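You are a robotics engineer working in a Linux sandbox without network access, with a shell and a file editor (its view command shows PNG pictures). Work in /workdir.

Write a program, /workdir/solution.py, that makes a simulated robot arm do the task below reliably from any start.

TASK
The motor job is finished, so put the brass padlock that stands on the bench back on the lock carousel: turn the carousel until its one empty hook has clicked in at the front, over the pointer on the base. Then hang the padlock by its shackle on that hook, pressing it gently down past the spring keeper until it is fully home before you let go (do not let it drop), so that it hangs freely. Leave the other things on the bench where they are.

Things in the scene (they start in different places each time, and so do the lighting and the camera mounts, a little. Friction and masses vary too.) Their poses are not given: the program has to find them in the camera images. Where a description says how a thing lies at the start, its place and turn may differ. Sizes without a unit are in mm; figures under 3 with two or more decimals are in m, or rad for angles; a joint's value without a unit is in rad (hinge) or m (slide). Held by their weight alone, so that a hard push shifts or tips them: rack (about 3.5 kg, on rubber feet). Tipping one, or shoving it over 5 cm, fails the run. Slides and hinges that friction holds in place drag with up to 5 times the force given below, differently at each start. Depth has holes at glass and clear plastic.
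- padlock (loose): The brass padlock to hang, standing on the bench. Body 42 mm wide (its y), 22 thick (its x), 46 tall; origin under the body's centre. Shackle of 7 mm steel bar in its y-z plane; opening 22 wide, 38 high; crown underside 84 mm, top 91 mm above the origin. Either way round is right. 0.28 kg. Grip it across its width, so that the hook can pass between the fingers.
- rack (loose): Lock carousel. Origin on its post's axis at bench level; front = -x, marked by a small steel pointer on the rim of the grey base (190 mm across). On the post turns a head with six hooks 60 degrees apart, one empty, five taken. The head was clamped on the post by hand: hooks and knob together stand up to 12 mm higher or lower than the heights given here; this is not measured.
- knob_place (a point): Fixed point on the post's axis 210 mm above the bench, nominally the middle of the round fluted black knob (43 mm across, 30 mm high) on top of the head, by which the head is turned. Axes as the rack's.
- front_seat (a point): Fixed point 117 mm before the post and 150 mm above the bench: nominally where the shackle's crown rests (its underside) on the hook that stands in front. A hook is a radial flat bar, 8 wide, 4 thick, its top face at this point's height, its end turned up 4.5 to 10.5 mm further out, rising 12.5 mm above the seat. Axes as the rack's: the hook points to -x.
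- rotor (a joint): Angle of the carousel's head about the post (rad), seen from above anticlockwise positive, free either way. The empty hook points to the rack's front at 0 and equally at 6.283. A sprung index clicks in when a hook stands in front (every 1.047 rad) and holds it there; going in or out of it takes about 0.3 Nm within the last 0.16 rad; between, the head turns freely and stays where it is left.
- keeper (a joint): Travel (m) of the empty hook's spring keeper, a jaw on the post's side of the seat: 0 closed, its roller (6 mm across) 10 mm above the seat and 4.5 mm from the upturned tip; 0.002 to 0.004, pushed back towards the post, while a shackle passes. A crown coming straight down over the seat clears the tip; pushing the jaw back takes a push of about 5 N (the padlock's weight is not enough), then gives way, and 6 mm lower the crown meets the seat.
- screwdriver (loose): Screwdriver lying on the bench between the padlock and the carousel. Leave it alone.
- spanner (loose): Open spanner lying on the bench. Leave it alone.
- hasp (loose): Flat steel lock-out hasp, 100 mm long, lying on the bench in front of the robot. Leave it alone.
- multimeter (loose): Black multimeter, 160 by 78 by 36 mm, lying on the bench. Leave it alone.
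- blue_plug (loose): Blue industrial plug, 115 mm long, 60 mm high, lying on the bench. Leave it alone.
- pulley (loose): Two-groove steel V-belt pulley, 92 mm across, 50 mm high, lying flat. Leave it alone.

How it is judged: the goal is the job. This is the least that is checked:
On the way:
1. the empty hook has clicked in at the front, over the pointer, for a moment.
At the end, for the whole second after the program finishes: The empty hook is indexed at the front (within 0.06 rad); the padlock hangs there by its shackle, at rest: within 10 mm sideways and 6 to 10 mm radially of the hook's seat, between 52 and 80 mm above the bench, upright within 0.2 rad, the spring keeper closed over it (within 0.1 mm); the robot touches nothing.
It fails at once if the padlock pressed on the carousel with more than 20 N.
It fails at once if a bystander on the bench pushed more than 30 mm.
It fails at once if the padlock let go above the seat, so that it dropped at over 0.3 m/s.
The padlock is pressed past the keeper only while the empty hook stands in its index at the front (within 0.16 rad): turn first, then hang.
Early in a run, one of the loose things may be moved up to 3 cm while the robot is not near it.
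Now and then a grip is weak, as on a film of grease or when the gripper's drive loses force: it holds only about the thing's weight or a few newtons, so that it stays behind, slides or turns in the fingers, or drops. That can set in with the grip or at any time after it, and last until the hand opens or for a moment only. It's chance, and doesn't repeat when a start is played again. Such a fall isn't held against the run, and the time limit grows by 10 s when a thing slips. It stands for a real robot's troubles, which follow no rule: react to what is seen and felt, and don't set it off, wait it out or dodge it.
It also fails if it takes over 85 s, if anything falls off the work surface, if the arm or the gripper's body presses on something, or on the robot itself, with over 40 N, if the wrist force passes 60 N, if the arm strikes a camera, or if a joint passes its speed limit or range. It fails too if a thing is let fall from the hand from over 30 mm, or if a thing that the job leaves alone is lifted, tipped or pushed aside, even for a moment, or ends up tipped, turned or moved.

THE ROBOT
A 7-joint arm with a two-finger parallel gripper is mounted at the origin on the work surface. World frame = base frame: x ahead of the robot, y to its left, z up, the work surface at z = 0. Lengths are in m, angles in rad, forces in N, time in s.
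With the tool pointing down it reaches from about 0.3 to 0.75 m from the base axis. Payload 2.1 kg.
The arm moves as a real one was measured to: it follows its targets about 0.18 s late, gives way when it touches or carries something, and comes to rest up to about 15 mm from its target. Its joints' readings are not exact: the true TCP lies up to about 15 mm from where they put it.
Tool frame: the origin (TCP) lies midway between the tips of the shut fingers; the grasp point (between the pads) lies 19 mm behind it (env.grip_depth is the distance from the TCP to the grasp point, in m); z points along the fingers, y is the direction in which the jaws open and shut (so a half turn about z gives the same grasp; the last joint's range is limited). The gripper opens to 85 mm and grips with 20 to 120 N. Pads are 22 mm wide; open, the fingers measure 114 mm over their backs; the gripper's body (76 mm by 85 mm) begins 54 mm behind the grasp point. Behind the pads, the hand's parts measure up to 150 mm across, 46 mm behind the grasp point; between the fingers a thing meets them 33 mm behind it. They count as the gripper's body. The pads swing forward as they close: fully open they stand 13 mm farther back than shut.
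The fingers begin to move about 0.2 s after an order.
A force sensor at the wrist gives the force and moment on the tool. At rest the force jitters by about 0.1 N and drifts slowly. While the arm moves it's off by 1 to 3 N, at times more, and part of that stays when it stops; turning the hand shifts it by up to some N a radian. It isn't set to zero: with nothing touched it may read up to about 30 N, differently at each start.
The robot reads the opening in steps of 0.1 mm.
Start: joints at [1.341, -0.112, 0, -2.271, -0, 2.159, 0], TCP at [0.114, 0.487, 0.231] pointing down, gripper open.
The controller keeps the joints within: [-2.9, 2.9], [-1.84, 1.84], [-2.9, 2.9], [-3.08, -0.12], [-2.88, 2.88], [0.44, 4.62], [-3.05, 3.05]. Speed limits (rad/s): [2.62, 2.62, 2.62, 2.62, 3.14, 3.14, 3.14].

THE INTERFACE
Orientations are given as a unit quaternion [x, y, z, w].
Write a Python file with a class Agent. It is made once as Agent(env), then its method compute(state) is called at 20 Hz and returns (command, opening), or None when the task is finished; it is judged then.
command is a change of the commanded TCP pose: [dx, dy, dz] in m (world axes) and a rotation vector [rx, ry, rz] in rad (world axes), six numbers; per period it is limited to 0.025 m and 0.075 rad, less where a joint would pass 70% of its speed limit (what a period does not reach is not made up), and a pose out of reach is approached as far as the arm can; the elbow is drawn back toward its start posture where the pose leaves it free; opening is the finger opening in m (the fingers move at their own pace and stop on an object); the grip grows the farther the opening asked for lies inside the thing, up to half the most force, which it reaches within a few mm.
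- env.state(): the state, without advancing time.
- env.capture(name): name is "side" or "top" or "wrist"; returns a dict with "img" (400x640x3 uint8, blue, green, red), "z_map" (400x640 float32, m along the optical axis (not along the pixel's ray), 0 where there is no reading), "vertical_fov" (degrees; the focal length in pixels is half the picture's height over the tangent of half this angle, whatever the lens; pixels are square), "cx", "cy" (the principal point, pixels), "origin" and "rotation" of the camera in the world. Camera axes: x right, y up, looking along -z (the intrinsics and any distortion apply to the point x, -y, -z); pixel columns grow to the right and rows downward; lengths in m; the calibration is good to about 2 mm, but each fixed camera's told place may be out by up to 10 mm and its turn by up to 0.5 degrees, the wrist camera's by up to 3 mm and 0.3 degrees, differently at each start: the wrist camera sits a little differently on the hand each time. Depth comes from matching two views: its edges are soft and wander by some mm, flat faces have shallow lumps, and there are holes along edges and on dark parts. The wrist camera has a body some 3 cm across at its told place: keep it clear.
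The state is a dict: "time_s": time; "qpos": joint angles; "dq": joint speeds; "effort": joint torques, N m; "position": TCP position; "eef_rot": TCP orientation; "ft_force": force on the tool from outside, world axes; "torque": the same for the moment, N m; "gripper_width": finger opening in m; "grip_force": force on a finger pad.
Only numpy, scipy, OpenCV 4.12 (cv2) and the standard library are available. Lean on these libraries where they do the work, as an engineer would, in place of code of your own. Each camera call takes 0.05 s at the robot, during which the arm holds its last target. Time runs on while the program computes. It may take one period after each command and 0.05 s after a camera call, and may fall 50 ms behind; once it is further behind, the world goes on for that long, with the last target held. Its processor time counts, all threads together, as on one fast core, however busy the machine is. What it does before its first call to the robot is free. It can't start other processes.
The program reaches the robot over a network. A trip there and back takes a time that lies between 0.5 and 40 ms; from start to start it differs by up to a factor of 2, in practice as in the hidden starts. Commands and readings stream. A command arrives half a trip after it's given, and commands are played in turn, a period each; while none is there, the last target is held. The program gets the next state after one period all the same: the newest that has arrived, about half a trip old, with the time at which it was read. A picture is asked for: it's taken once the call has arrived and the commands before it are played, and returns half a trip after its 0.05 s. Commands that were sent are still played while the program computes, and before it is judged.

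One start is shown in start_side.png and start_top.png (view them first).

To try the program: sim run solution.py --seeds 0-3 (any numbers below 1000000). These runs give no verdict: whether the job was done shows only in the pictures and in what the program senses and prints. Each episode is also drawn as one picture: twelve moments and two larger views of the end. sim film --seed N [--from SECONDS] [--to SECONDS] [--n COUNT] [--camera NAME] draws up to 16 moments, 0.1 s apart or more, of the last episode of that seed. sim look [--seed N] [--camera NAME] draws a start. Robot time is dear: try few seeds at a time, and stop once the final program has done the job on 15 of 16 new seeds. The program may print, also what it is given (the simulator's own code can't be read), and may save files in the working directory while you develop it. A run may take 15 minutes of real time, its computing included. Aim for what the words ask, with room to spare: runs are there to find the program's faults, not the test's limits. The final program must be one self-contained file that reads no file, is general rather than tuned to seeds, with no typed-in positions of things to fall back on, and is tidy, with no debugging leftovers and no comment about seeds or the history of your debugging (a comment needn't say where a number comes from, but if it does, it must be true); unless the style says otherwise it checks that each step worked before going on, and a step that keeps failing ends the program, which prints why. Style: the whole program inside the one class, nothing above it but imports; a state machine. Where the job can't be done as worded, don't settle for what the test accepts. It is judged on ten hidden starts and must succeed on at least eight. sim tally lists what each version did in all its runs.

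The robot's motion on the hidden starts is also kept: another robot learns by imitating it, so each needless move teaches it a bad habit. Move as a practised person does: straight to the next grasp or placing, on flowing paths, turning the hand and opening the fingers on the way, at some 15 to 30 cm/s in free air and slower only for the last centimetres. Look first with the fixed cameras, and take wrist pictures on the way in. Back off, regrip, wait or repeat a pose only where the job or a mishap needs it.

View /workdir/start_side.png

View /workdir/start_top.png

```bash
cd /workdir; ls -la; sim --help; sim run --help; sim look --help; sim film --help; nproc; python3 -V
```

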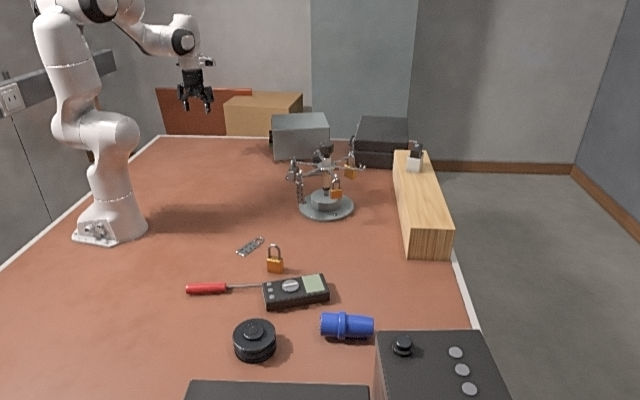

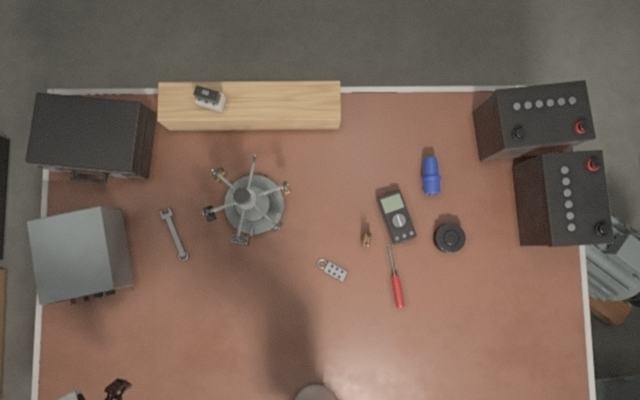

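```text
total 648
drwxr-xr-x  3 agent agent   4096 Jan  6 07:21 .
drwxr-xr-x 23 root  root    4096 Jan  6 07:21 ..
drwxr-xr-x  2 agent agent   4096 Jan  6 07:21 pics
-rw-r--r--  1 agent agent 337255 Jan  1  1970 start_side.png
-rw-r--r--  1 agent agent 307768 Jan  1  1970 start_top.png
usage: sim [-h] {run,look,film,tally} ...

positional arguments:
  {run,look,film,tally}

options:
  -h, --help            show this help message and exit
usage: sim run [-h] [--seeds SEEDS] [--film] program

positional arguments:
  program

options:
  -h, --help     show this help message and exit
  --seeds SEEDS
  --film
usage: sim look [-h] [--seed SEED] [--camera CAMERA]

options:
  -h, --help       show this help message and exit
  --seed SEED
  --camera CAMERA
usage: sim film [-h] [--seed SEED] [--from START] [--to STOP] [--n N]
                [--camera CAMERA]

options:
  -h, --help       show this help message and exit
  --seed SEED
  --from START
  --to STOP
  --n N
  --camera CAMERA
4
Python 3.13.15
```

```bash
cd /workdir; mkdir -p d; cat > cap.py <<'E'
import numpy as np, pickle, time, os
class Agent:
    def __init__(s, env):
        s.env=env
    def compute(s, st):
        d={n:s.env.capture(n) for n in ('side','top','wrist')}
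        d['st']=st
        k=len([f for f in os.listdir('d') if f.startswith('c')])
        pickle.dump(d,open(f'd/c{k}.pkl','wb'))
        print(st, s.env.grip_depth, [a for a in dir(s.env) if a[0]!='_'])
        for n in ('side','top','wrist'): print(n,{k:v for k,v in d[n].items() if k not in('img','z_map')})
        return None
E
sim run cap.py --seeds 0-7; ls d pics
```

```text
seed 0: ran (1.52 s)
  peaks (forces smoothed over 0.04 s; joint_speed as a share of its limit): {'wrist_N': 0.05, 'joint_speed': 0.0}
  printed:
    {'time_s': 0.0, 'qpos': array([ 1.34099902e+00, -1.12768928e-01, -8.96299656e-05, -2.27006342e+00,
           -3.17141413e-08,  2.15897371e+00,  2.38357954e-06]), 'dq': array([-1.71890535e-03, -1.31469521e-04, -1.45259178e-03, -1.84034008e-04,
            7.38405467e-04,  2.37296356e-03, -9.45614676e-05]), 'effort': array([ -0.04147728, -26.52312204,  -0.06762844,  22.59715789,
             0.65728089,   2.31692455,   0.23208483]), 'position': array([0.11401769, 0.4872106 , 0.23221373]), 'eef_rot': array([ 7.83539510e-01,  6.21341397e-01,  6.54742679e-04, -5.25628322e-04]), 'ft_force': array([  6.19845934,  11.87961642, -19.89619928]), 'torque': array([ 0.31735061, -0.38989675, -0.1352837 ]), 'grip_force': 0.0, 'gripper_width': 0.08540999999999999} 0.0187 ['IKError', 'capture', 'grip_depth', 'state']
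    side {'vertical_fov': 51.92692558544595, 'cx': 313.49545381592395, 'cy': 205.93285329496538, 'origin': array([ 0.69571578, -1.01989661,  0.70100778]), 'rotation': array([0.50396966, 0.02652608, 0.03056092, 0.86277285])}
    top {'vertical_fov': 50.56569126290268, 'cx': 322.44600583939337, 'cy': 205.21968184535584, 'origin': array([ 0.49453564, -0.01947412,  1.36783633]), 'rotation': array([ 0.03326659, -0.03245711, -0.70344052,  0.7092329 ])}
    wrist {'vertical_fov': 65.1075026272045, 'cx': 322.7138163808742, 'cy': 198.4294043177457, 'origin': array([0.07804078, 0.409942  , 0.37519891]), 'rotation': array([-0.01926959, -0.16306802,  0.97988334,  0.11342905])}
seed 1: ran (1.56 s)
  peaks (forces smoothed over 0.04 s; joint_speed as a share of its limit): {'wrist_N': 0.05, 'joint_speed': 0.0}
  printed:
    {'time_s': 0.0, 'qpos': array([ 1.34100037e+00, -1.12767694e-01, -9.15074436e-05, -2.27006476e+00,
            3.48587510e-07,  2.15897728e+00, -2.77399887e-07]), 'dq': array([-0.00146797,  0.00050582,  0.00182137,  0.0013005 ,  0.00095381,
            0.00107041,  0.00039707]), 'effort': array([ -0.03417769, -26.46880614,  -0.04151681,  22.66181491,
             0.70566482,   2.33778567,   0.23123439]), 'position': array([0.11401793, 0.48721086, 0.23221282]), 'eef_rot': array([ 7.83538910e-01,  6.21342153e-01,  6.54966270e-04, -5.26140684e-04]), 'ft_force': array([  1.7597273 , -11.34929992,  -5.13115469]), 'torque': array([-0.13296933,  0.02812918, -0.11957849]), 'grip_force': 0.0, 'gripper_width': 0.08540999999999999} 0.0187 ['IKError', 'capture', 'grip_depth', 'state']
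    side {'vertical_fov': 51.92692558544595, 'cx': 313.49545381592395, 'cy': 205.93285329496538, 'origin': array([ 0.71230556, -1.02287759,  0.69731099]), 'rotation': array([0.50962637, 0.0319988 , 0.04585992, 0.85857668])}
    top {'vertical_fov': 50.56569126290268, 'cx': 322.44600583939337, 'cy': 205.21968184535584, 'origin': array([0.48894809, 0.00271179, 1.34654806]), 'rotation': array([ 0.02696553, -0.04122466, -0.70076882,  0.71168564])}
    wrist {'vertical_fov': 65.1075026272045, 'cx': 322.7138163808742, 'cy': 198.4294043177457, 'origin': array([0.07803906, 0.40994244, 0.37520056]), 'rotation': array([-0.01926952, -0.16306816,  0.97988333,  0.11342888])}
seed 2: ran (1.53 s)
  peaks (forces smoothed over 0.04 s; joint_speed as a share of its limit): {'wrist_N': 0.05, 'joint_speed': 0.0}
  printed:
    {'time_s': 0.0, 'qpos': array([ 1.34100218e+00, -1.12767648e-01, -9.06415842e-05, -2.27006354e+00,
           -1.11611009e-06,  2.15897836e+00,  6.19801241e-07]), 'dq': array([ 0.00106684,  0.00119049,  0.00099697, -0.00143507,  0.00074197,
            0.00019481, -0.00013338]), 'effort': array([ -0.04245716, -26.51866197,  -0.12269623,  22.59656543,
             0.67216132,   2.3206109 ,   0.17333359]), 'position': array([0.11401708, 0.48721189, 0.23221344]), 'eef_rot': array([ 7.83538106e-01,  6.21343166e-01,  6.56255280e-04, -5.26324567e-04]), 'ft_force': array([ -0.46374517,  -4.30496289, -17.08079809]), 'torque': array([ 0.12192357,  0.24788361, -0.06672511]), 'grip_force': 0.0, 'gripper_width': 0.08540999999999999} 0.0187 ['IKError', 'capture', 'grip_depth', 'state']
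    side {'vertical_fov': 51.92692558544595, 'cx': 313.49545381592395, 'cy': 205.93285329496538, 'origin': array([ 0.69841132, -1.00950334,  0.70614084]), 'rotation': array([0.51237767, 0.0144718 , 0.04977589, 0.85719429])}
    top {'vertical_fov': 50.56569126290268, 'cx': 322.44600583939337, 'cy': 205.21968184535584, 'origin': array([ 0.4902736 , -0.0278598 ,  1.35226318]), 'rotation': array([ 0.04302738, -0.02190907, -0.70614581,  0.70641824])}
    wrist {'vertical_fov': 65.1075026272045, 'cx': 322.7138163808742, 'cy': 198.4294043177457, 'origin': array([0.07803806, 0.40994369, 0.37520218]), 'rotation': array([-0.01926959, -0.16306802,  0.97988334,  0.11342905])}
seed 3: ran (1.52 s)
  peaks (forces smoothed over 0.04 s; joint_speed as a share of its limit): {'wrist_N': 0.05, 'joint_speed': 0.0}
  printed:
    {'time_s': 0.0, 'qpos': array([ 1.34100087e+00, -1.12767890e-01, -9.19862198e-05, -2.27006370e+00,
            2.16050942e-06,  2.15897657e+00,  1.04431504e-06]), 'dq': array([ 1.71096145e-04,  1.52916937e-03, -3.70058169e-04, -1.03552402e-03,
           -8.94048552e-05, -1.27627227e-03, -3.57162570e-04]), 'effort': array([ 1.26876447e-02, -2.64954672e+01, -9.43384903e-02,  2.25469613e+01,
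            6.70749202e-01,  2.35213722e+00,  2.42570352e-01]), 'position': array([0.11401764, 0.4872112 , 0.23221334]), 'eef_rot': array([ 7.83539623e-01,  6.21341253e-01,  6.54695401e-04, -5.26923480e-04]), 'ft_force': array([5.61457657e+00, 4.49577348e-03, 5.77207012e-01]), 'torque': array([ 0.00254924, -0.07708607, -0.0438407 ]), 'grip_force': 0.0, 'gripper_width': 0.08540999999999999} 0.0187 ['IKError', 'capture', 'grip_depth', 'state']
    side {'vertical_fov': 51.92692558544595, 'cx': 313.49545381592395, 'cy': 205.93285329496538, 'origin': array([ 0.71304357, -1.00555461,  0.69569067]), 'rotation': array([0.50376514, 0.02369719, 0.05261643, 0.86191104])}
    top {'vertical_fov': 50.56569126290268, 'cx': 322.44600583939337, 'cy': 205.21968184535584, 'origin': array([ 0.51871331, -0.03112595,  1.3843293 ]), 'rotation': array([ 0.02055365, -0.01857497, -0.70150717,  0.71212373])}
    wrist {'vertical_fov': 65.1075026272045, 'cx': 322.7138163808742, 'cy': 198.4294043177457, 'origin': array([0.07804016, 0.40994297, 0.37519997]), 'rotation': array([-0.01926959, -0.16306802,  0.97988334,  0.11342905])}
seed 4: ran (1.54 s)
  peaks (forces smoothed over 0.04 s; joint_speed as a share of its limit): {'wrist_N': 0.05, 'joint_speed': 0.0}
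  printed:
    {'time_s': 0.0, 'qpos': array([ 1.34100068e+00, -1.12767637e-01, -9.10217448e-05, -2.27006262e+00,
            6.29416566e-07,  2.15897647e+00, -1.87714335e-06]), 'dq': array([-0.00049903, -0.00018281, -0.00081922,  0.00022068,  0.00056874,
           -0.0005759 , -0.00036161]), 'effort': array([-2.29649539e-02, -2.65626201e+01, -1.14187286e-01,  2.26065263e+01,
            6.46040221e-01,  2.39211669e+00,  1.60175564e-01]), 'position': array([0.11401765, 0.48721162, 0.23221369]), 'eef_rot': array([ 7.83538212e-01,  6.21343031e-01,  6.55413554e-04, -5.26609243e-04]), 'ft_force': array([-14.00411754,  -1.19590251,  -4.22187992]), 'torque': array([ 0.01779406,  0.43540806, -0.15498056]), 'grip_force': 0.0, 'gripper_width': 0.08540999999999999} 0.0187 ['IKError', 'capture', 'grip_depth', 'state']
    side {'vertical_fov': 51.92692558544595, 'cx': 313.49545381592395, 'cy': 205.93285329496538, 'origin': array([ 0.68865792, -1.01277275,  0.69552755]), 'rotation': array([0.50091865, 0.02266714, 0.02049443, 0.86495473])}
    top {'vertical_fov': 50.56569126290268, 'cx': 322.44600583939337, 'cy': 205.21968184535584, 'origin': array([ 0.50645798, -0.02704444,  1.36858498]), 'rotation': array([-0.03326877,  0.03178188,  0.71689433, -0.695662  ])}
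    wrist {'vertical_fov': 65.1075026272045, 'cx': 322.7138163808742, 'cy': 198.4294043177457, 'origin': array([0.07803879, 0.4099419 , 0.37520062]), 'rotation': array([-0.01926949, -0.16306812,  0.97988333,  0.11342898])}
seed 5: ran (1.52 s)
  peaks (forces smoothed over 0.04 s; joint_speed as a share of its limit): {'wrist_N': 0.05, 'joint_speed': 0.0}
  printed:
    {'time_s': 0.0, 'qpos': array([ 1.34100097e+00, -1.12769065e-01, -9.13718013e-05, -2.27006575e+00,
            8.85159909e-07,  2.15897478e+00, -2.28489520e-06]), 'dq': array([-0.00084457, -0.00094191,  0.00049042, -0.00021078,  0.000667  ,
           -0.00239645, -0.00135654]), 'effort': array([-3.09924123e-04, -2.65758125e+01, -6.44058949e-02,  2.25219600e+01,
            6.36238787e-01,  2.30712163e+00,  2.54250332e-01]), 'position': array([0.11401725, 0.48721001, 0.23221284]), 'eef_rot': array([ 7.83538149e-01,  6.21343114e-01,  6.54004573e-04, -5.25652749e-04]), 'ft_force': array([  2.70437396, -13.96768464,  -2.73619748]), 'torque': array([-0.80320792, -0.26906217,  0.59010369]), 'grip_force': 0.0, 'gripper_width': 0.08540999999999999} 0.0187 ['IKError', 'capture', 'grip_depth', 'state']
    side {'vertical_fov': 51.92692558544595, 'cx': 313.49545381592395, 'cy': 205.93285329496538, 'origin': array([ 0.70005103, -1.02371485,  0.71781753]), 'rotation': array([0.50874167, 0.03180947, 0.04259718, 0.85927618])}
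    top {'vertical_fov': 50.56569126290268, 'cx': 322.44600583939337, 'cy': 205.21968184535584, 'origin': array([ 0.49486443, -0.01954104,  1.37744473]), 'rotation': array([-0.02791658,  0.03206908,  0.70976801, -0.7031512 ])}
    wrist {'vertical_fov': 65.1075026272045, 'cx': 322.7138163808742, 'cy': 198.4294043177457, 'origin': array([0.07803916, 0.40994359, 0.37520121]), 'rotation': array([-0.01926952, -0.1630681 ,  0.97988333,  0.11342902])}
seed 6: ran (1.55 s)
  peaks (forces smoothed over 0.04 s; joint_speed as a share of its limit): {'wrist_N': 0.05, 'joint_speed': 0.0}
  printed:
    {'time_s': 0.0, 'qpos': array([ 1.34099890e+00, -1.12769286e-01, -9.14204274e-05, -2.27006427e+00,
           -1.56351352e-06,  2.15897812e+00,  4.44109825e-08]), 'dq': array([ 0.00011024, -0.00031715, -0.00057902,  0.00034761,  0.00025986,
           -0.00068074, -0.0001991 ]), 'effort': array([ 2.30975740e-02, -2.64716208e+01, -6.53104236e-02,  2.26069017e+01,
            6.12237971e-01,  2.34845251e+00,  1.93312080e-01]), 'position': array([0.11401908, 0.48721121, 0.23221391]), 'eef_rot': array([ 7.83539109e-01,  6.21341900e-01,  6.56609407e-04, -5.26421268e-04]), 'ft_force': array([-6.18717716, 15.81953636,  1.75820562]), 'torque': array([0.41714446, 0.14557111, 0.15879092]), 'grip_force': 0.0, 'gripper_width': 0.08540999999999999} 0.0187 ['IKError', 'capture', 'grip_depth', 'state']
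    side {'vertical_fov': 51.92692558544595, 'cx': 313.49545381592395, 'cy': 205.93285329496538, 'origin': array([ 0.69560356, -0.99242069,  0.69071104]), 'rotation': array([0.50631078, 0.01960011, 0.03773182, 0.86130224])}
    top {'vertical_fov': 50.56569126290268, 'cx': 322.44600583939337, 'cy': 205.21968184535584, 'origin': array([ 0.48490605, -0.01364307,  1.34702451]), 'rotation': array([ 0.03469212, -0.04414557, -0.69860721,  0.71329909])}
    wrist {'vertical_fov': 65.1075026272045, 'cx': 322.7138163808742, 'cy': 198.4294043177457, 'origin': array([0.07803951, 0.4099426 , 0.37520033]), 'rotation': array([-0.01926961, -0.16306807,  0.97988335,  0.1134289 ])}
seed 7: ran (1.56 s)
  peaks (forces smoothed over 0.04 s; joint_speed as a share of its limit): {'wrist_N': 0.05, 'joint_speed': 0.0}
  printed:
    {'time_s': 0.0, 'qpos': array([ 1.34099939e+00, -1.12767591e-01, -9.17072744e-05, -2.27006627e+00,
            6.40269208e-07,  2.15897522e+00, -2.63536123e-08]), 'dq': array([ 7.47973432e-05,  7.29853141e-04,  1.37681849e-03, -1.16749784e-03,
            5.42949143e-04,  4.39190722e-04, -1.00422227e-03]), 'effort': array([  0.06997358, -26.55632494,  -0.15564616,  22.65716531,
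             0.64204661,   2.25852942,   0.23607693]), 'position': array([0.11401816, 0.48720954, 0.2322119 ]), 'eef_rot': array([ 7.83539404e-01,  6.21341533e-01,  6.53447142e-04, -5.25104814e-04]), 'ft_force': array([  3.32682221, -11.10828178,   1.22601266]), 'torque': array([-0.24538136, -0.06658773,  0.0380699 ]), 'grip_force': 0.0, 'gripper_width': 0.08540999999999999} 0.0187 ['IKError', 'capture', 'grip_depth', 'state']
    side {'vertical_fov': 51.92692558544595, 'cx': 313.49545381592395, 'cy': 205.93285329496538, 'origin': array([ 0.68737613, -1.02359531,  0.69728919]), 'rotation': array([0.50497864, 0.0313462 , 0.02778134, 0.86211495])}
    top {'vertical_fov': 50.56569126290268, 'cx': 322.44600583939337, 'cy': 205.21968184535584, 'origin': array([ 0.4728049 , -0.02019807,  1.35605804]), 'rotation': array([ 0.04466397, -0.03471364, -0.69497258,  0.71680765])}
    wrist {'vertical_fov': 65.1075026272045, 'cx': 322.7138163808742, 'cy': 198.4294043177457, 'origin': array([0.07803774, 0.4099428 , 0.3752019 ]), 'rotation': array([-0.01926952, -0.16306816,  0.97988333,  0.11342888])}
8 run
d:
c0.pkl
c1.pkl
c2.pkl
c3.pkl
c4.pkl
c5.pkl
c6.pkl
c7.pkl

pics:
```

```bash
cd /workdir; cat > u.py <<'E'
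import numpy as np, pickle, cv2
from scipy.spatial.transform import Rotation as R
def cloud(c):
    z=c['z_map']; f=200/np.tan(np.radians(c['vertical_fov'])/2)
    v,u=np.mgrid[:400,:640]
    p=np.stack([(u-c['cx'])/f*z,-(v-c['cy'])/f*z,-z],-1)
    return p@R.from_quat(c['rotation']).as_matrix().T+c['origin']
def proj(c,P):
    f=200/np.tan(np.radians(c['vertical_fov'])/2)
    p=(np.asarray(P)-c['origin'])@R.from_quat(c['rotation']).as_matrix()
    return np.stack([c['cx']+f*p[...,0]/-p[...,2],c['cy']-f*p[...,1]/-p[...,2]],-1)
def hm(c,lo=-0.01,hi=0.25):
    h=cloud(c)[...,2]; im=cv2.applyColorMap(np.clip((h-lo)/(hi-lo)*255,0,255).astype('u1'),cv2.COLORMAP_TURBO); im[c['z_map']==0]=0; return im
L=lambda f:pickle.load(open(f,'rb'))
E
python3 -c "
from u import *
D=[L(f'd/c{i}.pkl') for i in range(8)]
cv2.imwrite('a.png',np.vstack([np.hstack([d['top']['img'][60:360,120:520] for d in D[i:i+4]]) for i in (0,4)]+[np.hstack([hm(d['top'])[60:360,120:520] for d in D[i:i+4]]) for i in (0,4)]))
cv2.imwrite('b.png',np.vstack([np.hstack([d['side']['img'][100:380,120:520] for d in D[i:i+4]]) for i in (0,4)]+[np.hstack([hm(d['side'])[100:380,120:520] for d in D[i:i+4]]) for i in (0,4)]))
cv2.imwrite('c.png',np.hstack([D[0]['wrist']['img'],hm(D[0]['wrist'])]))
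d=D[0];Rt=R.from_quat(d['st']['eef_rot']);print(Rt.inv().apply(d['wrist']['origin']-d['st']['position']),(Rt.inv()*R.from_quat(d['wrist']['rotation'])).as_matrix(), Rt.as_matrix())
"
```

View /workdir/a.png

View /workdir/b.png

View /workdir/c.png

```text
[-0.08319361 -0.01742472 -0.1431249 ] [[ 7.27795618e-04 -9.46617861e-01 -3.22357093e-01]
 [-9.99999429e-01 -4.36897469e-04 -9.74758308e-04]
 [ 7.81886626e-04  3.22357619e-01 -9.46617639e-01]] [[ 2.27868881e-01  9.73691755e-01  3.72844245e-04]
 [ 9.73690379e-01 -2.27869185e-01  1.63733858e-03]
 [ 1.67922279e-03 -1.00636546e-05 -9.99998590e-01]]
```

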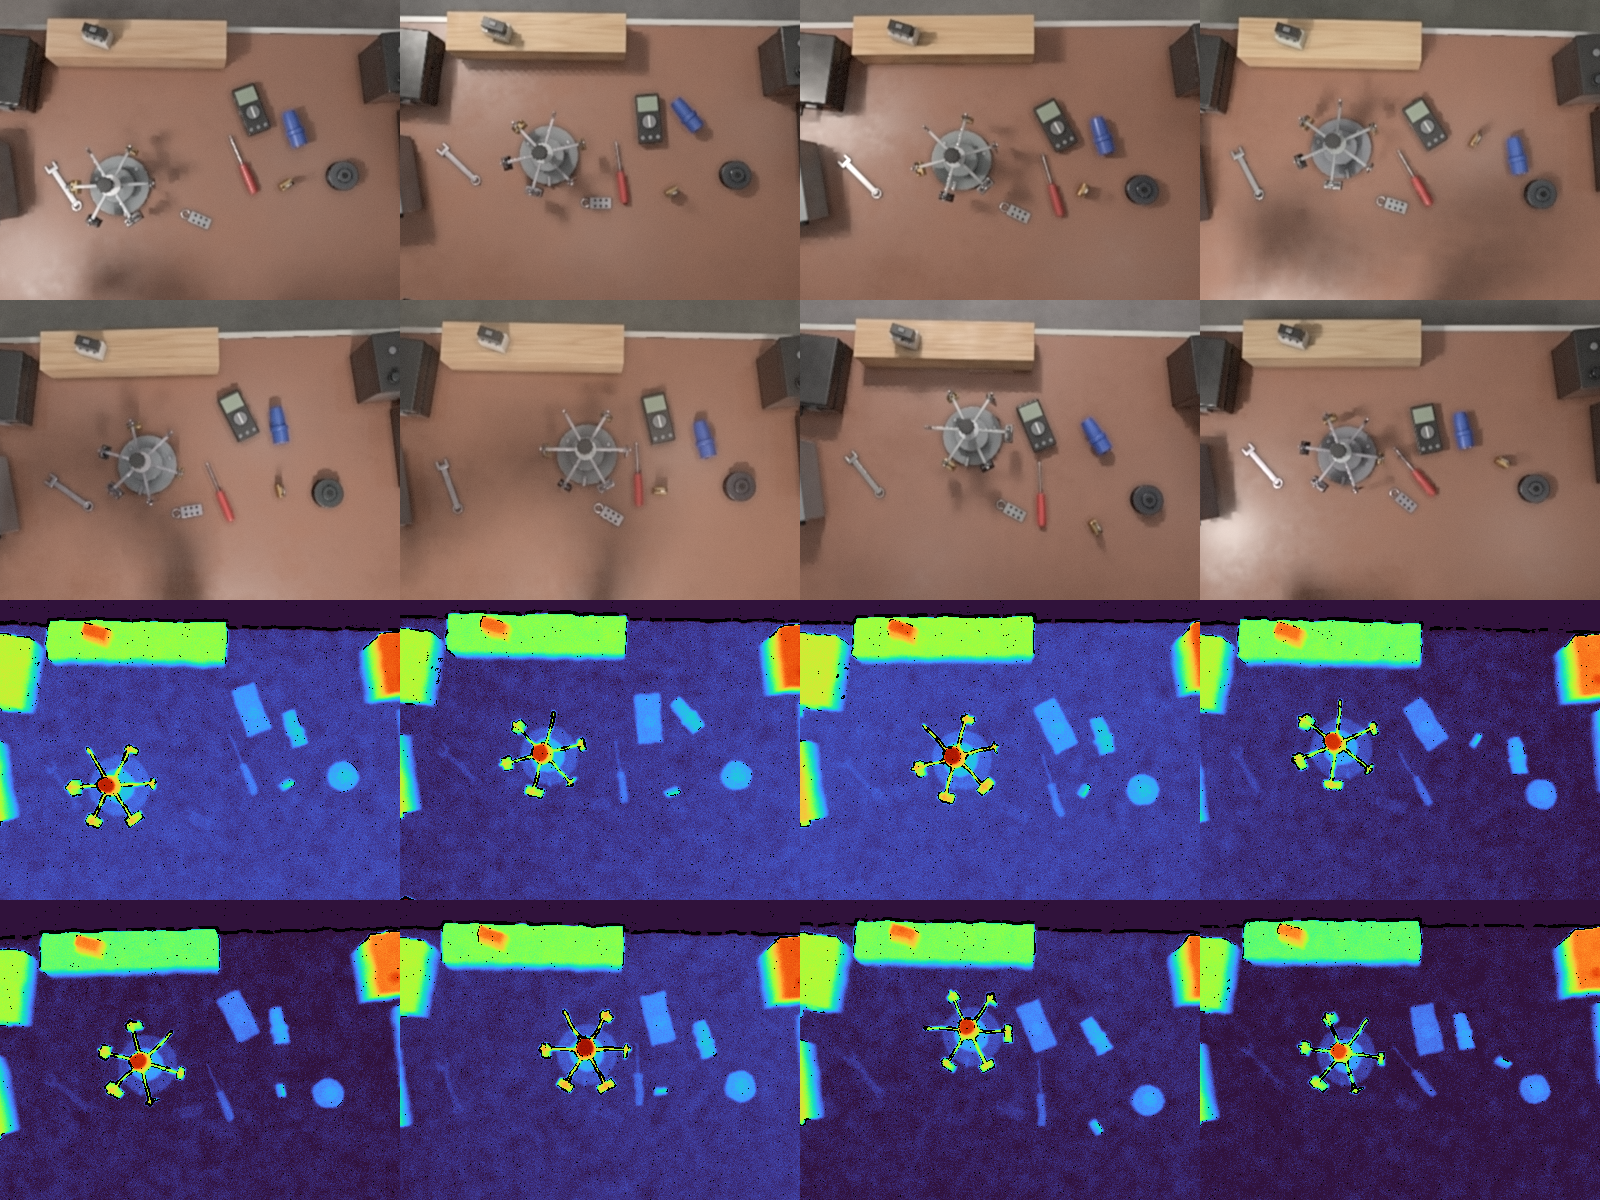

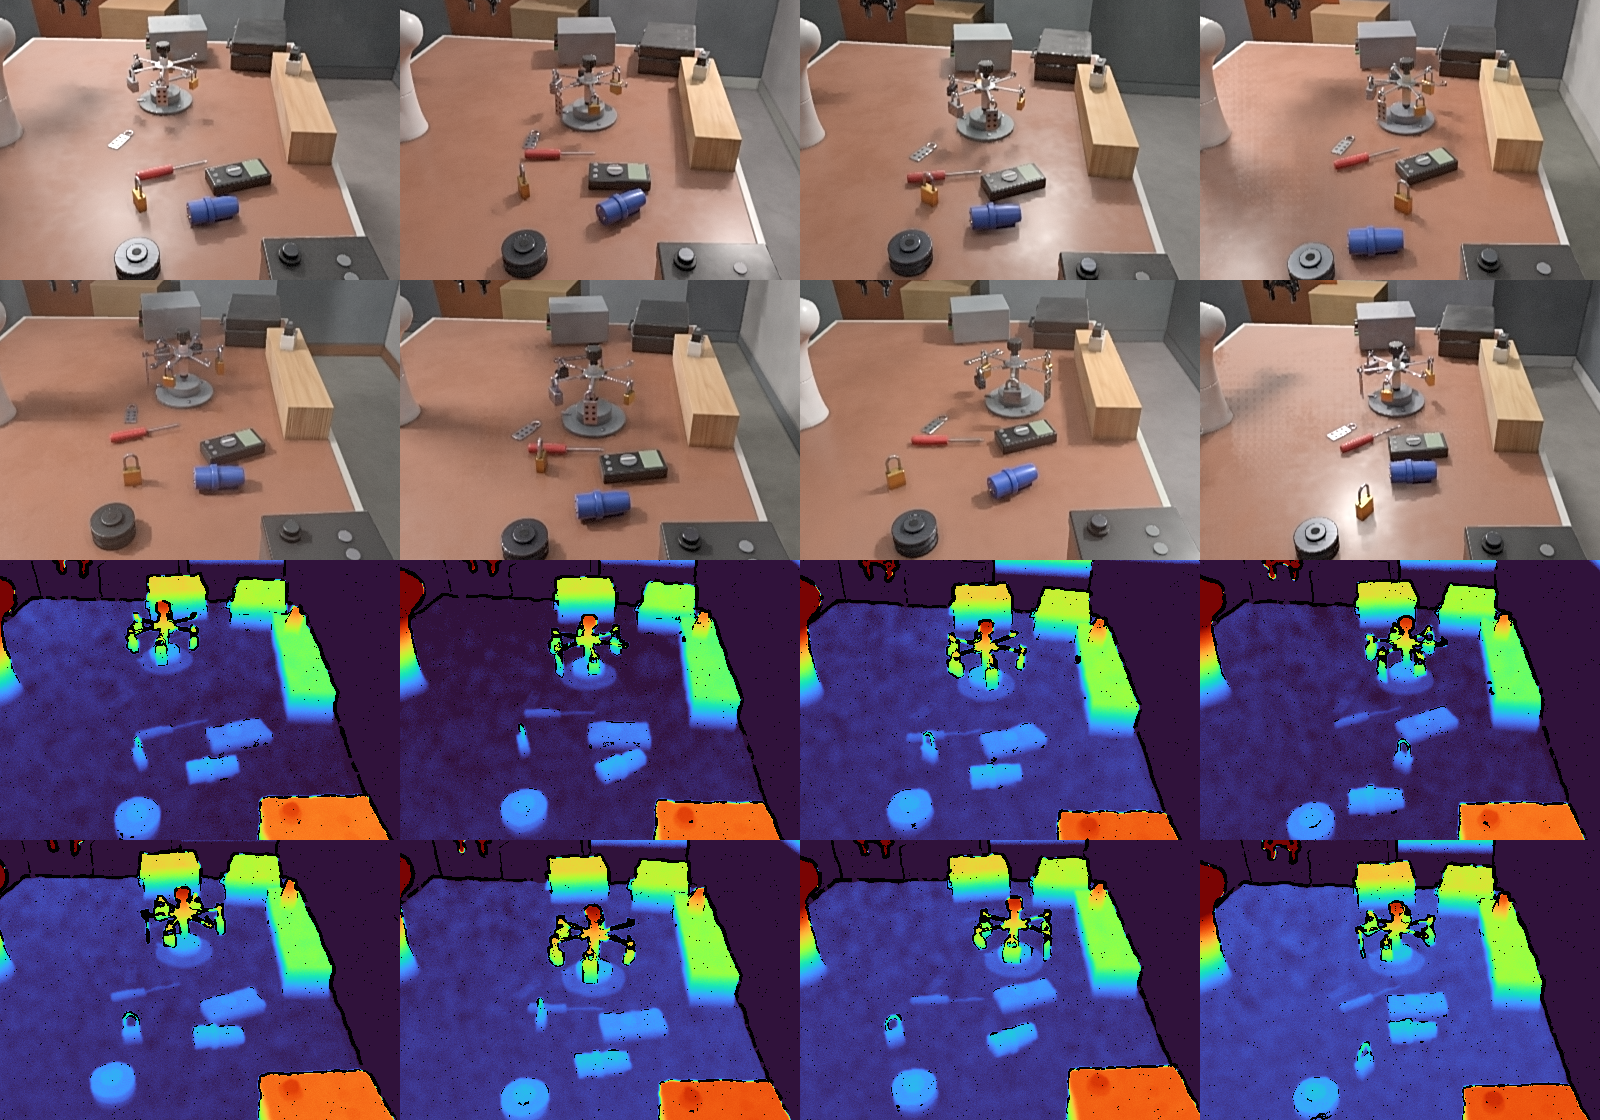

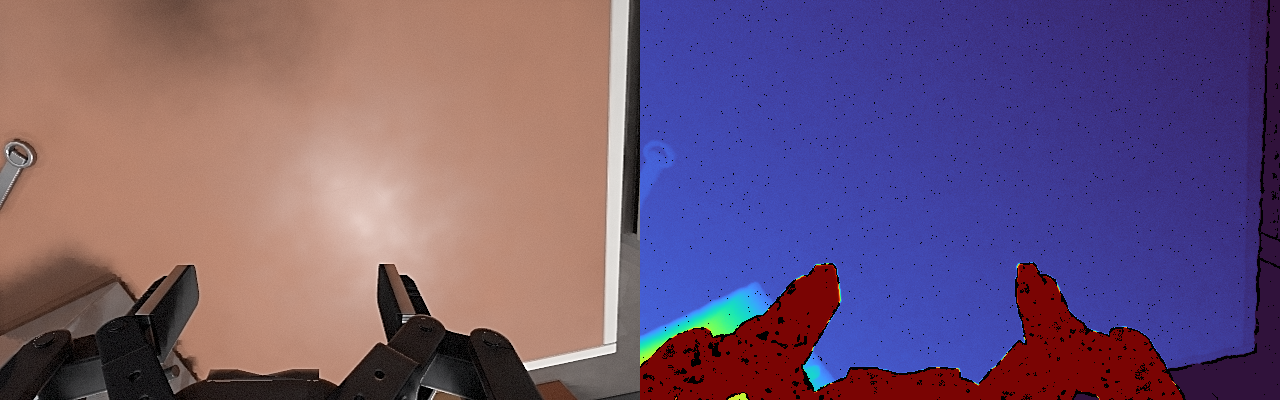

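```bash
cd /workdir; cat > t1.py <<'E'
from u import *
from scipy import ndimage as ni
for i in range(8):
    d=L(f'd/c{i}.pkl')
    for n in('top','side'):
        c=d[n];P=cloud(c);ok=c['z_map']>0
        m=ok&(P[...,0]>.25)&(P[...,0]<.8)&(abs(P[...,1])<.5)
        t=P[m&(abs(P[...,2])<.025)][::7]
        for k in range(4):
            A=np.c_[t[:,:2],np.ones(len(t))];w=np.linalg.lstsq(A,t[:,2],rcond=None)[0];r=t[:,2]-A@w;t=t[abs(r)<2.5*r.std()]
        h=P[...,2]-P[...,0]*w[0]-P[...,1]*w[1]-w[2]
        lab,k=ni.label(m&(h>.19)&(h<.26))
        print(i,n,w.round(4),r.std().round(4))
        for j in range(1,k+1):
            q=lab==j
            if q.sum()>20: print('   knob',q.sum(),P[q].mean(0).round(3),np.percentile(h[q],75).round(3),np.ptp(P[q],axis=0).round(3))
        hsv=cv2.cvtColor(c['img'],cv2.COLOR_BGR2HSV)
        lab,k=ni.label(m&(h>.01)&(h<.1)&(hsv[...,0]>=13)&(hsv[...,0]<30)&(hsv[...,1]>110))
        for j in range(1,k+1):
            q=lab==j
            if q.sum()>10: print('   brass',q.sum(),P[q].mean(0).round(3),np.median(hsv[q],0))
E
python3 t1.py
```

```text
0 top [-0.004   0.      0.0088] 0.0031
   knob 178 [0.492 0.242 0.223] 0.221 [0.038 0.044 0.033]
0 side [-0.0072  0.0044  0.0012] 0.0018
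   knob 109 [0.486 0.238 0.209] 0.218 [0.04  0.111 0.033]
   brass 94 [ 0.5   -0.293  0.036] [ 14.  175.5 136. ]
1 top [-0.0022 -0.0068  0.0045] 0.0031
   knob 186 [0.561 0.146 0.214] 0.216 [0.042 0.039 0.033]
1 side [ 0.0019 -0.0055 -0.0077] 0.0018
   knob 115 [0.571 0.149 0.198] 0.212 [0.037 0.049 0.025]
   brass 28 [0.651 0.227 0.067] [ 13. 171. 122.]
   brass 35 [0.603 0.045 0.086] [ 13. 178. 103.]
   brass 83 [ 0.457 -0.245  0.04 ] [ 14. 137. 126.]
2 top [0.0015 0.0021 0.0071] 0.003
   knob 205 [0.566 0.141 0.229] 0.226 [0.045 0.044 0.042]
2 side [ 0.0061  0.0038 -0.0012] 0.0018
   knob 120 [0.573 0.135 0.217] 0.222 [0.033 0.054 0.036]
   brass 117 [ 0.477 -0.239  0.041] [ 14. 165. 140.]
3 top [-0.0002  0.0073 -0.0019] 0.0029
   knob 198 [0.607 0.169 0.213] 0.219 [0.045 0.042 0.037]
3 side [-0.0033  0.0012 -0.0019] 0.0019
   knob 120 [0.615 0.147 0.207] 0.218 [0.036 0.054 0.032]
   brass 53 [0.682 0.244 0.075] [ 13. 159. 126.]
   brass 16 [0.664 0.044 0.092] [ 13. 173. 122.]
   brass 105 [ 0.643 -0.27   0.039] [ 14. 136. 153.]
4 top [-0.0031  0.0023 -0.0038] 0.0032
   knob 194 [0.575 0.15  0.216] 0.227 [0.042 0.043 0.042]
   brass 18 [ 0.48  -0.256  0.031] [ 13. 128. 130.]
4 side [-0.0031  0.0036  0.0029] 0.0017
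   knob 127 [0.578 0.135 0.216] 0.224 [0.037 0.064 0.037]
   brass 111 [ 0.486 -0.28   0.042] [ 14. 136. 147.]
5 top [ 0.0023 -0.0049 -0.0004] 0.003
   knob 221 [0.605 0.019 0.231] 0.237 [0.046 0.044 0.051]
5 side [ 0.0069 -0.0008 -0.0004] 0.0017
   knob 184 [0.61  0.019 0.224] 0.232 [0.043 0.09  0.048]
   brass 80 [ 0.502 -0.212  0.045] [ 14.  144.  124.5]
6 top [ 0.0064 -0.0008 -0.007 ] 0.003
   knob 175 [0.651 0.099 0.212] 0.22 [0.042 0.039 0.034]
   brass 20 [ 0.373 -0.284  0.029] [ 14.  128.5 103.5]
6 side [0.0007 0.0023 0.0029] 0.0019
   knob 131 [0.647 0.094 0.212] 0.217 [0.038 0.078 0.031]
   brass 30 [0.552 0.158 0.08 ] [ 13. 141. 146.]
   brass 267 [ 0.376 -0.293  0.036] [ 14. 181. 150.]
7 top [-0.0007  0.0004 -0.0075] 0.0032
   knob 171 [0.58  0.152 0.203] 0.215 [0.04  0.042 0.029]
   brass 21 [ 0.545 -0.339  0.03 ] [ 14. 127. 124.]
7 side [0.002  0.005  0.0083] 0.0019
   knob 95 [0.578 0.135 0.215] 0.21 [0.038 0.054 0.024]
   brass 54 [0.689 0.176 0.093] [ 13. 180. 150.]
   brass 83 [ 0.557 -0.36   0.043] [ 14. 194. 133.]
```

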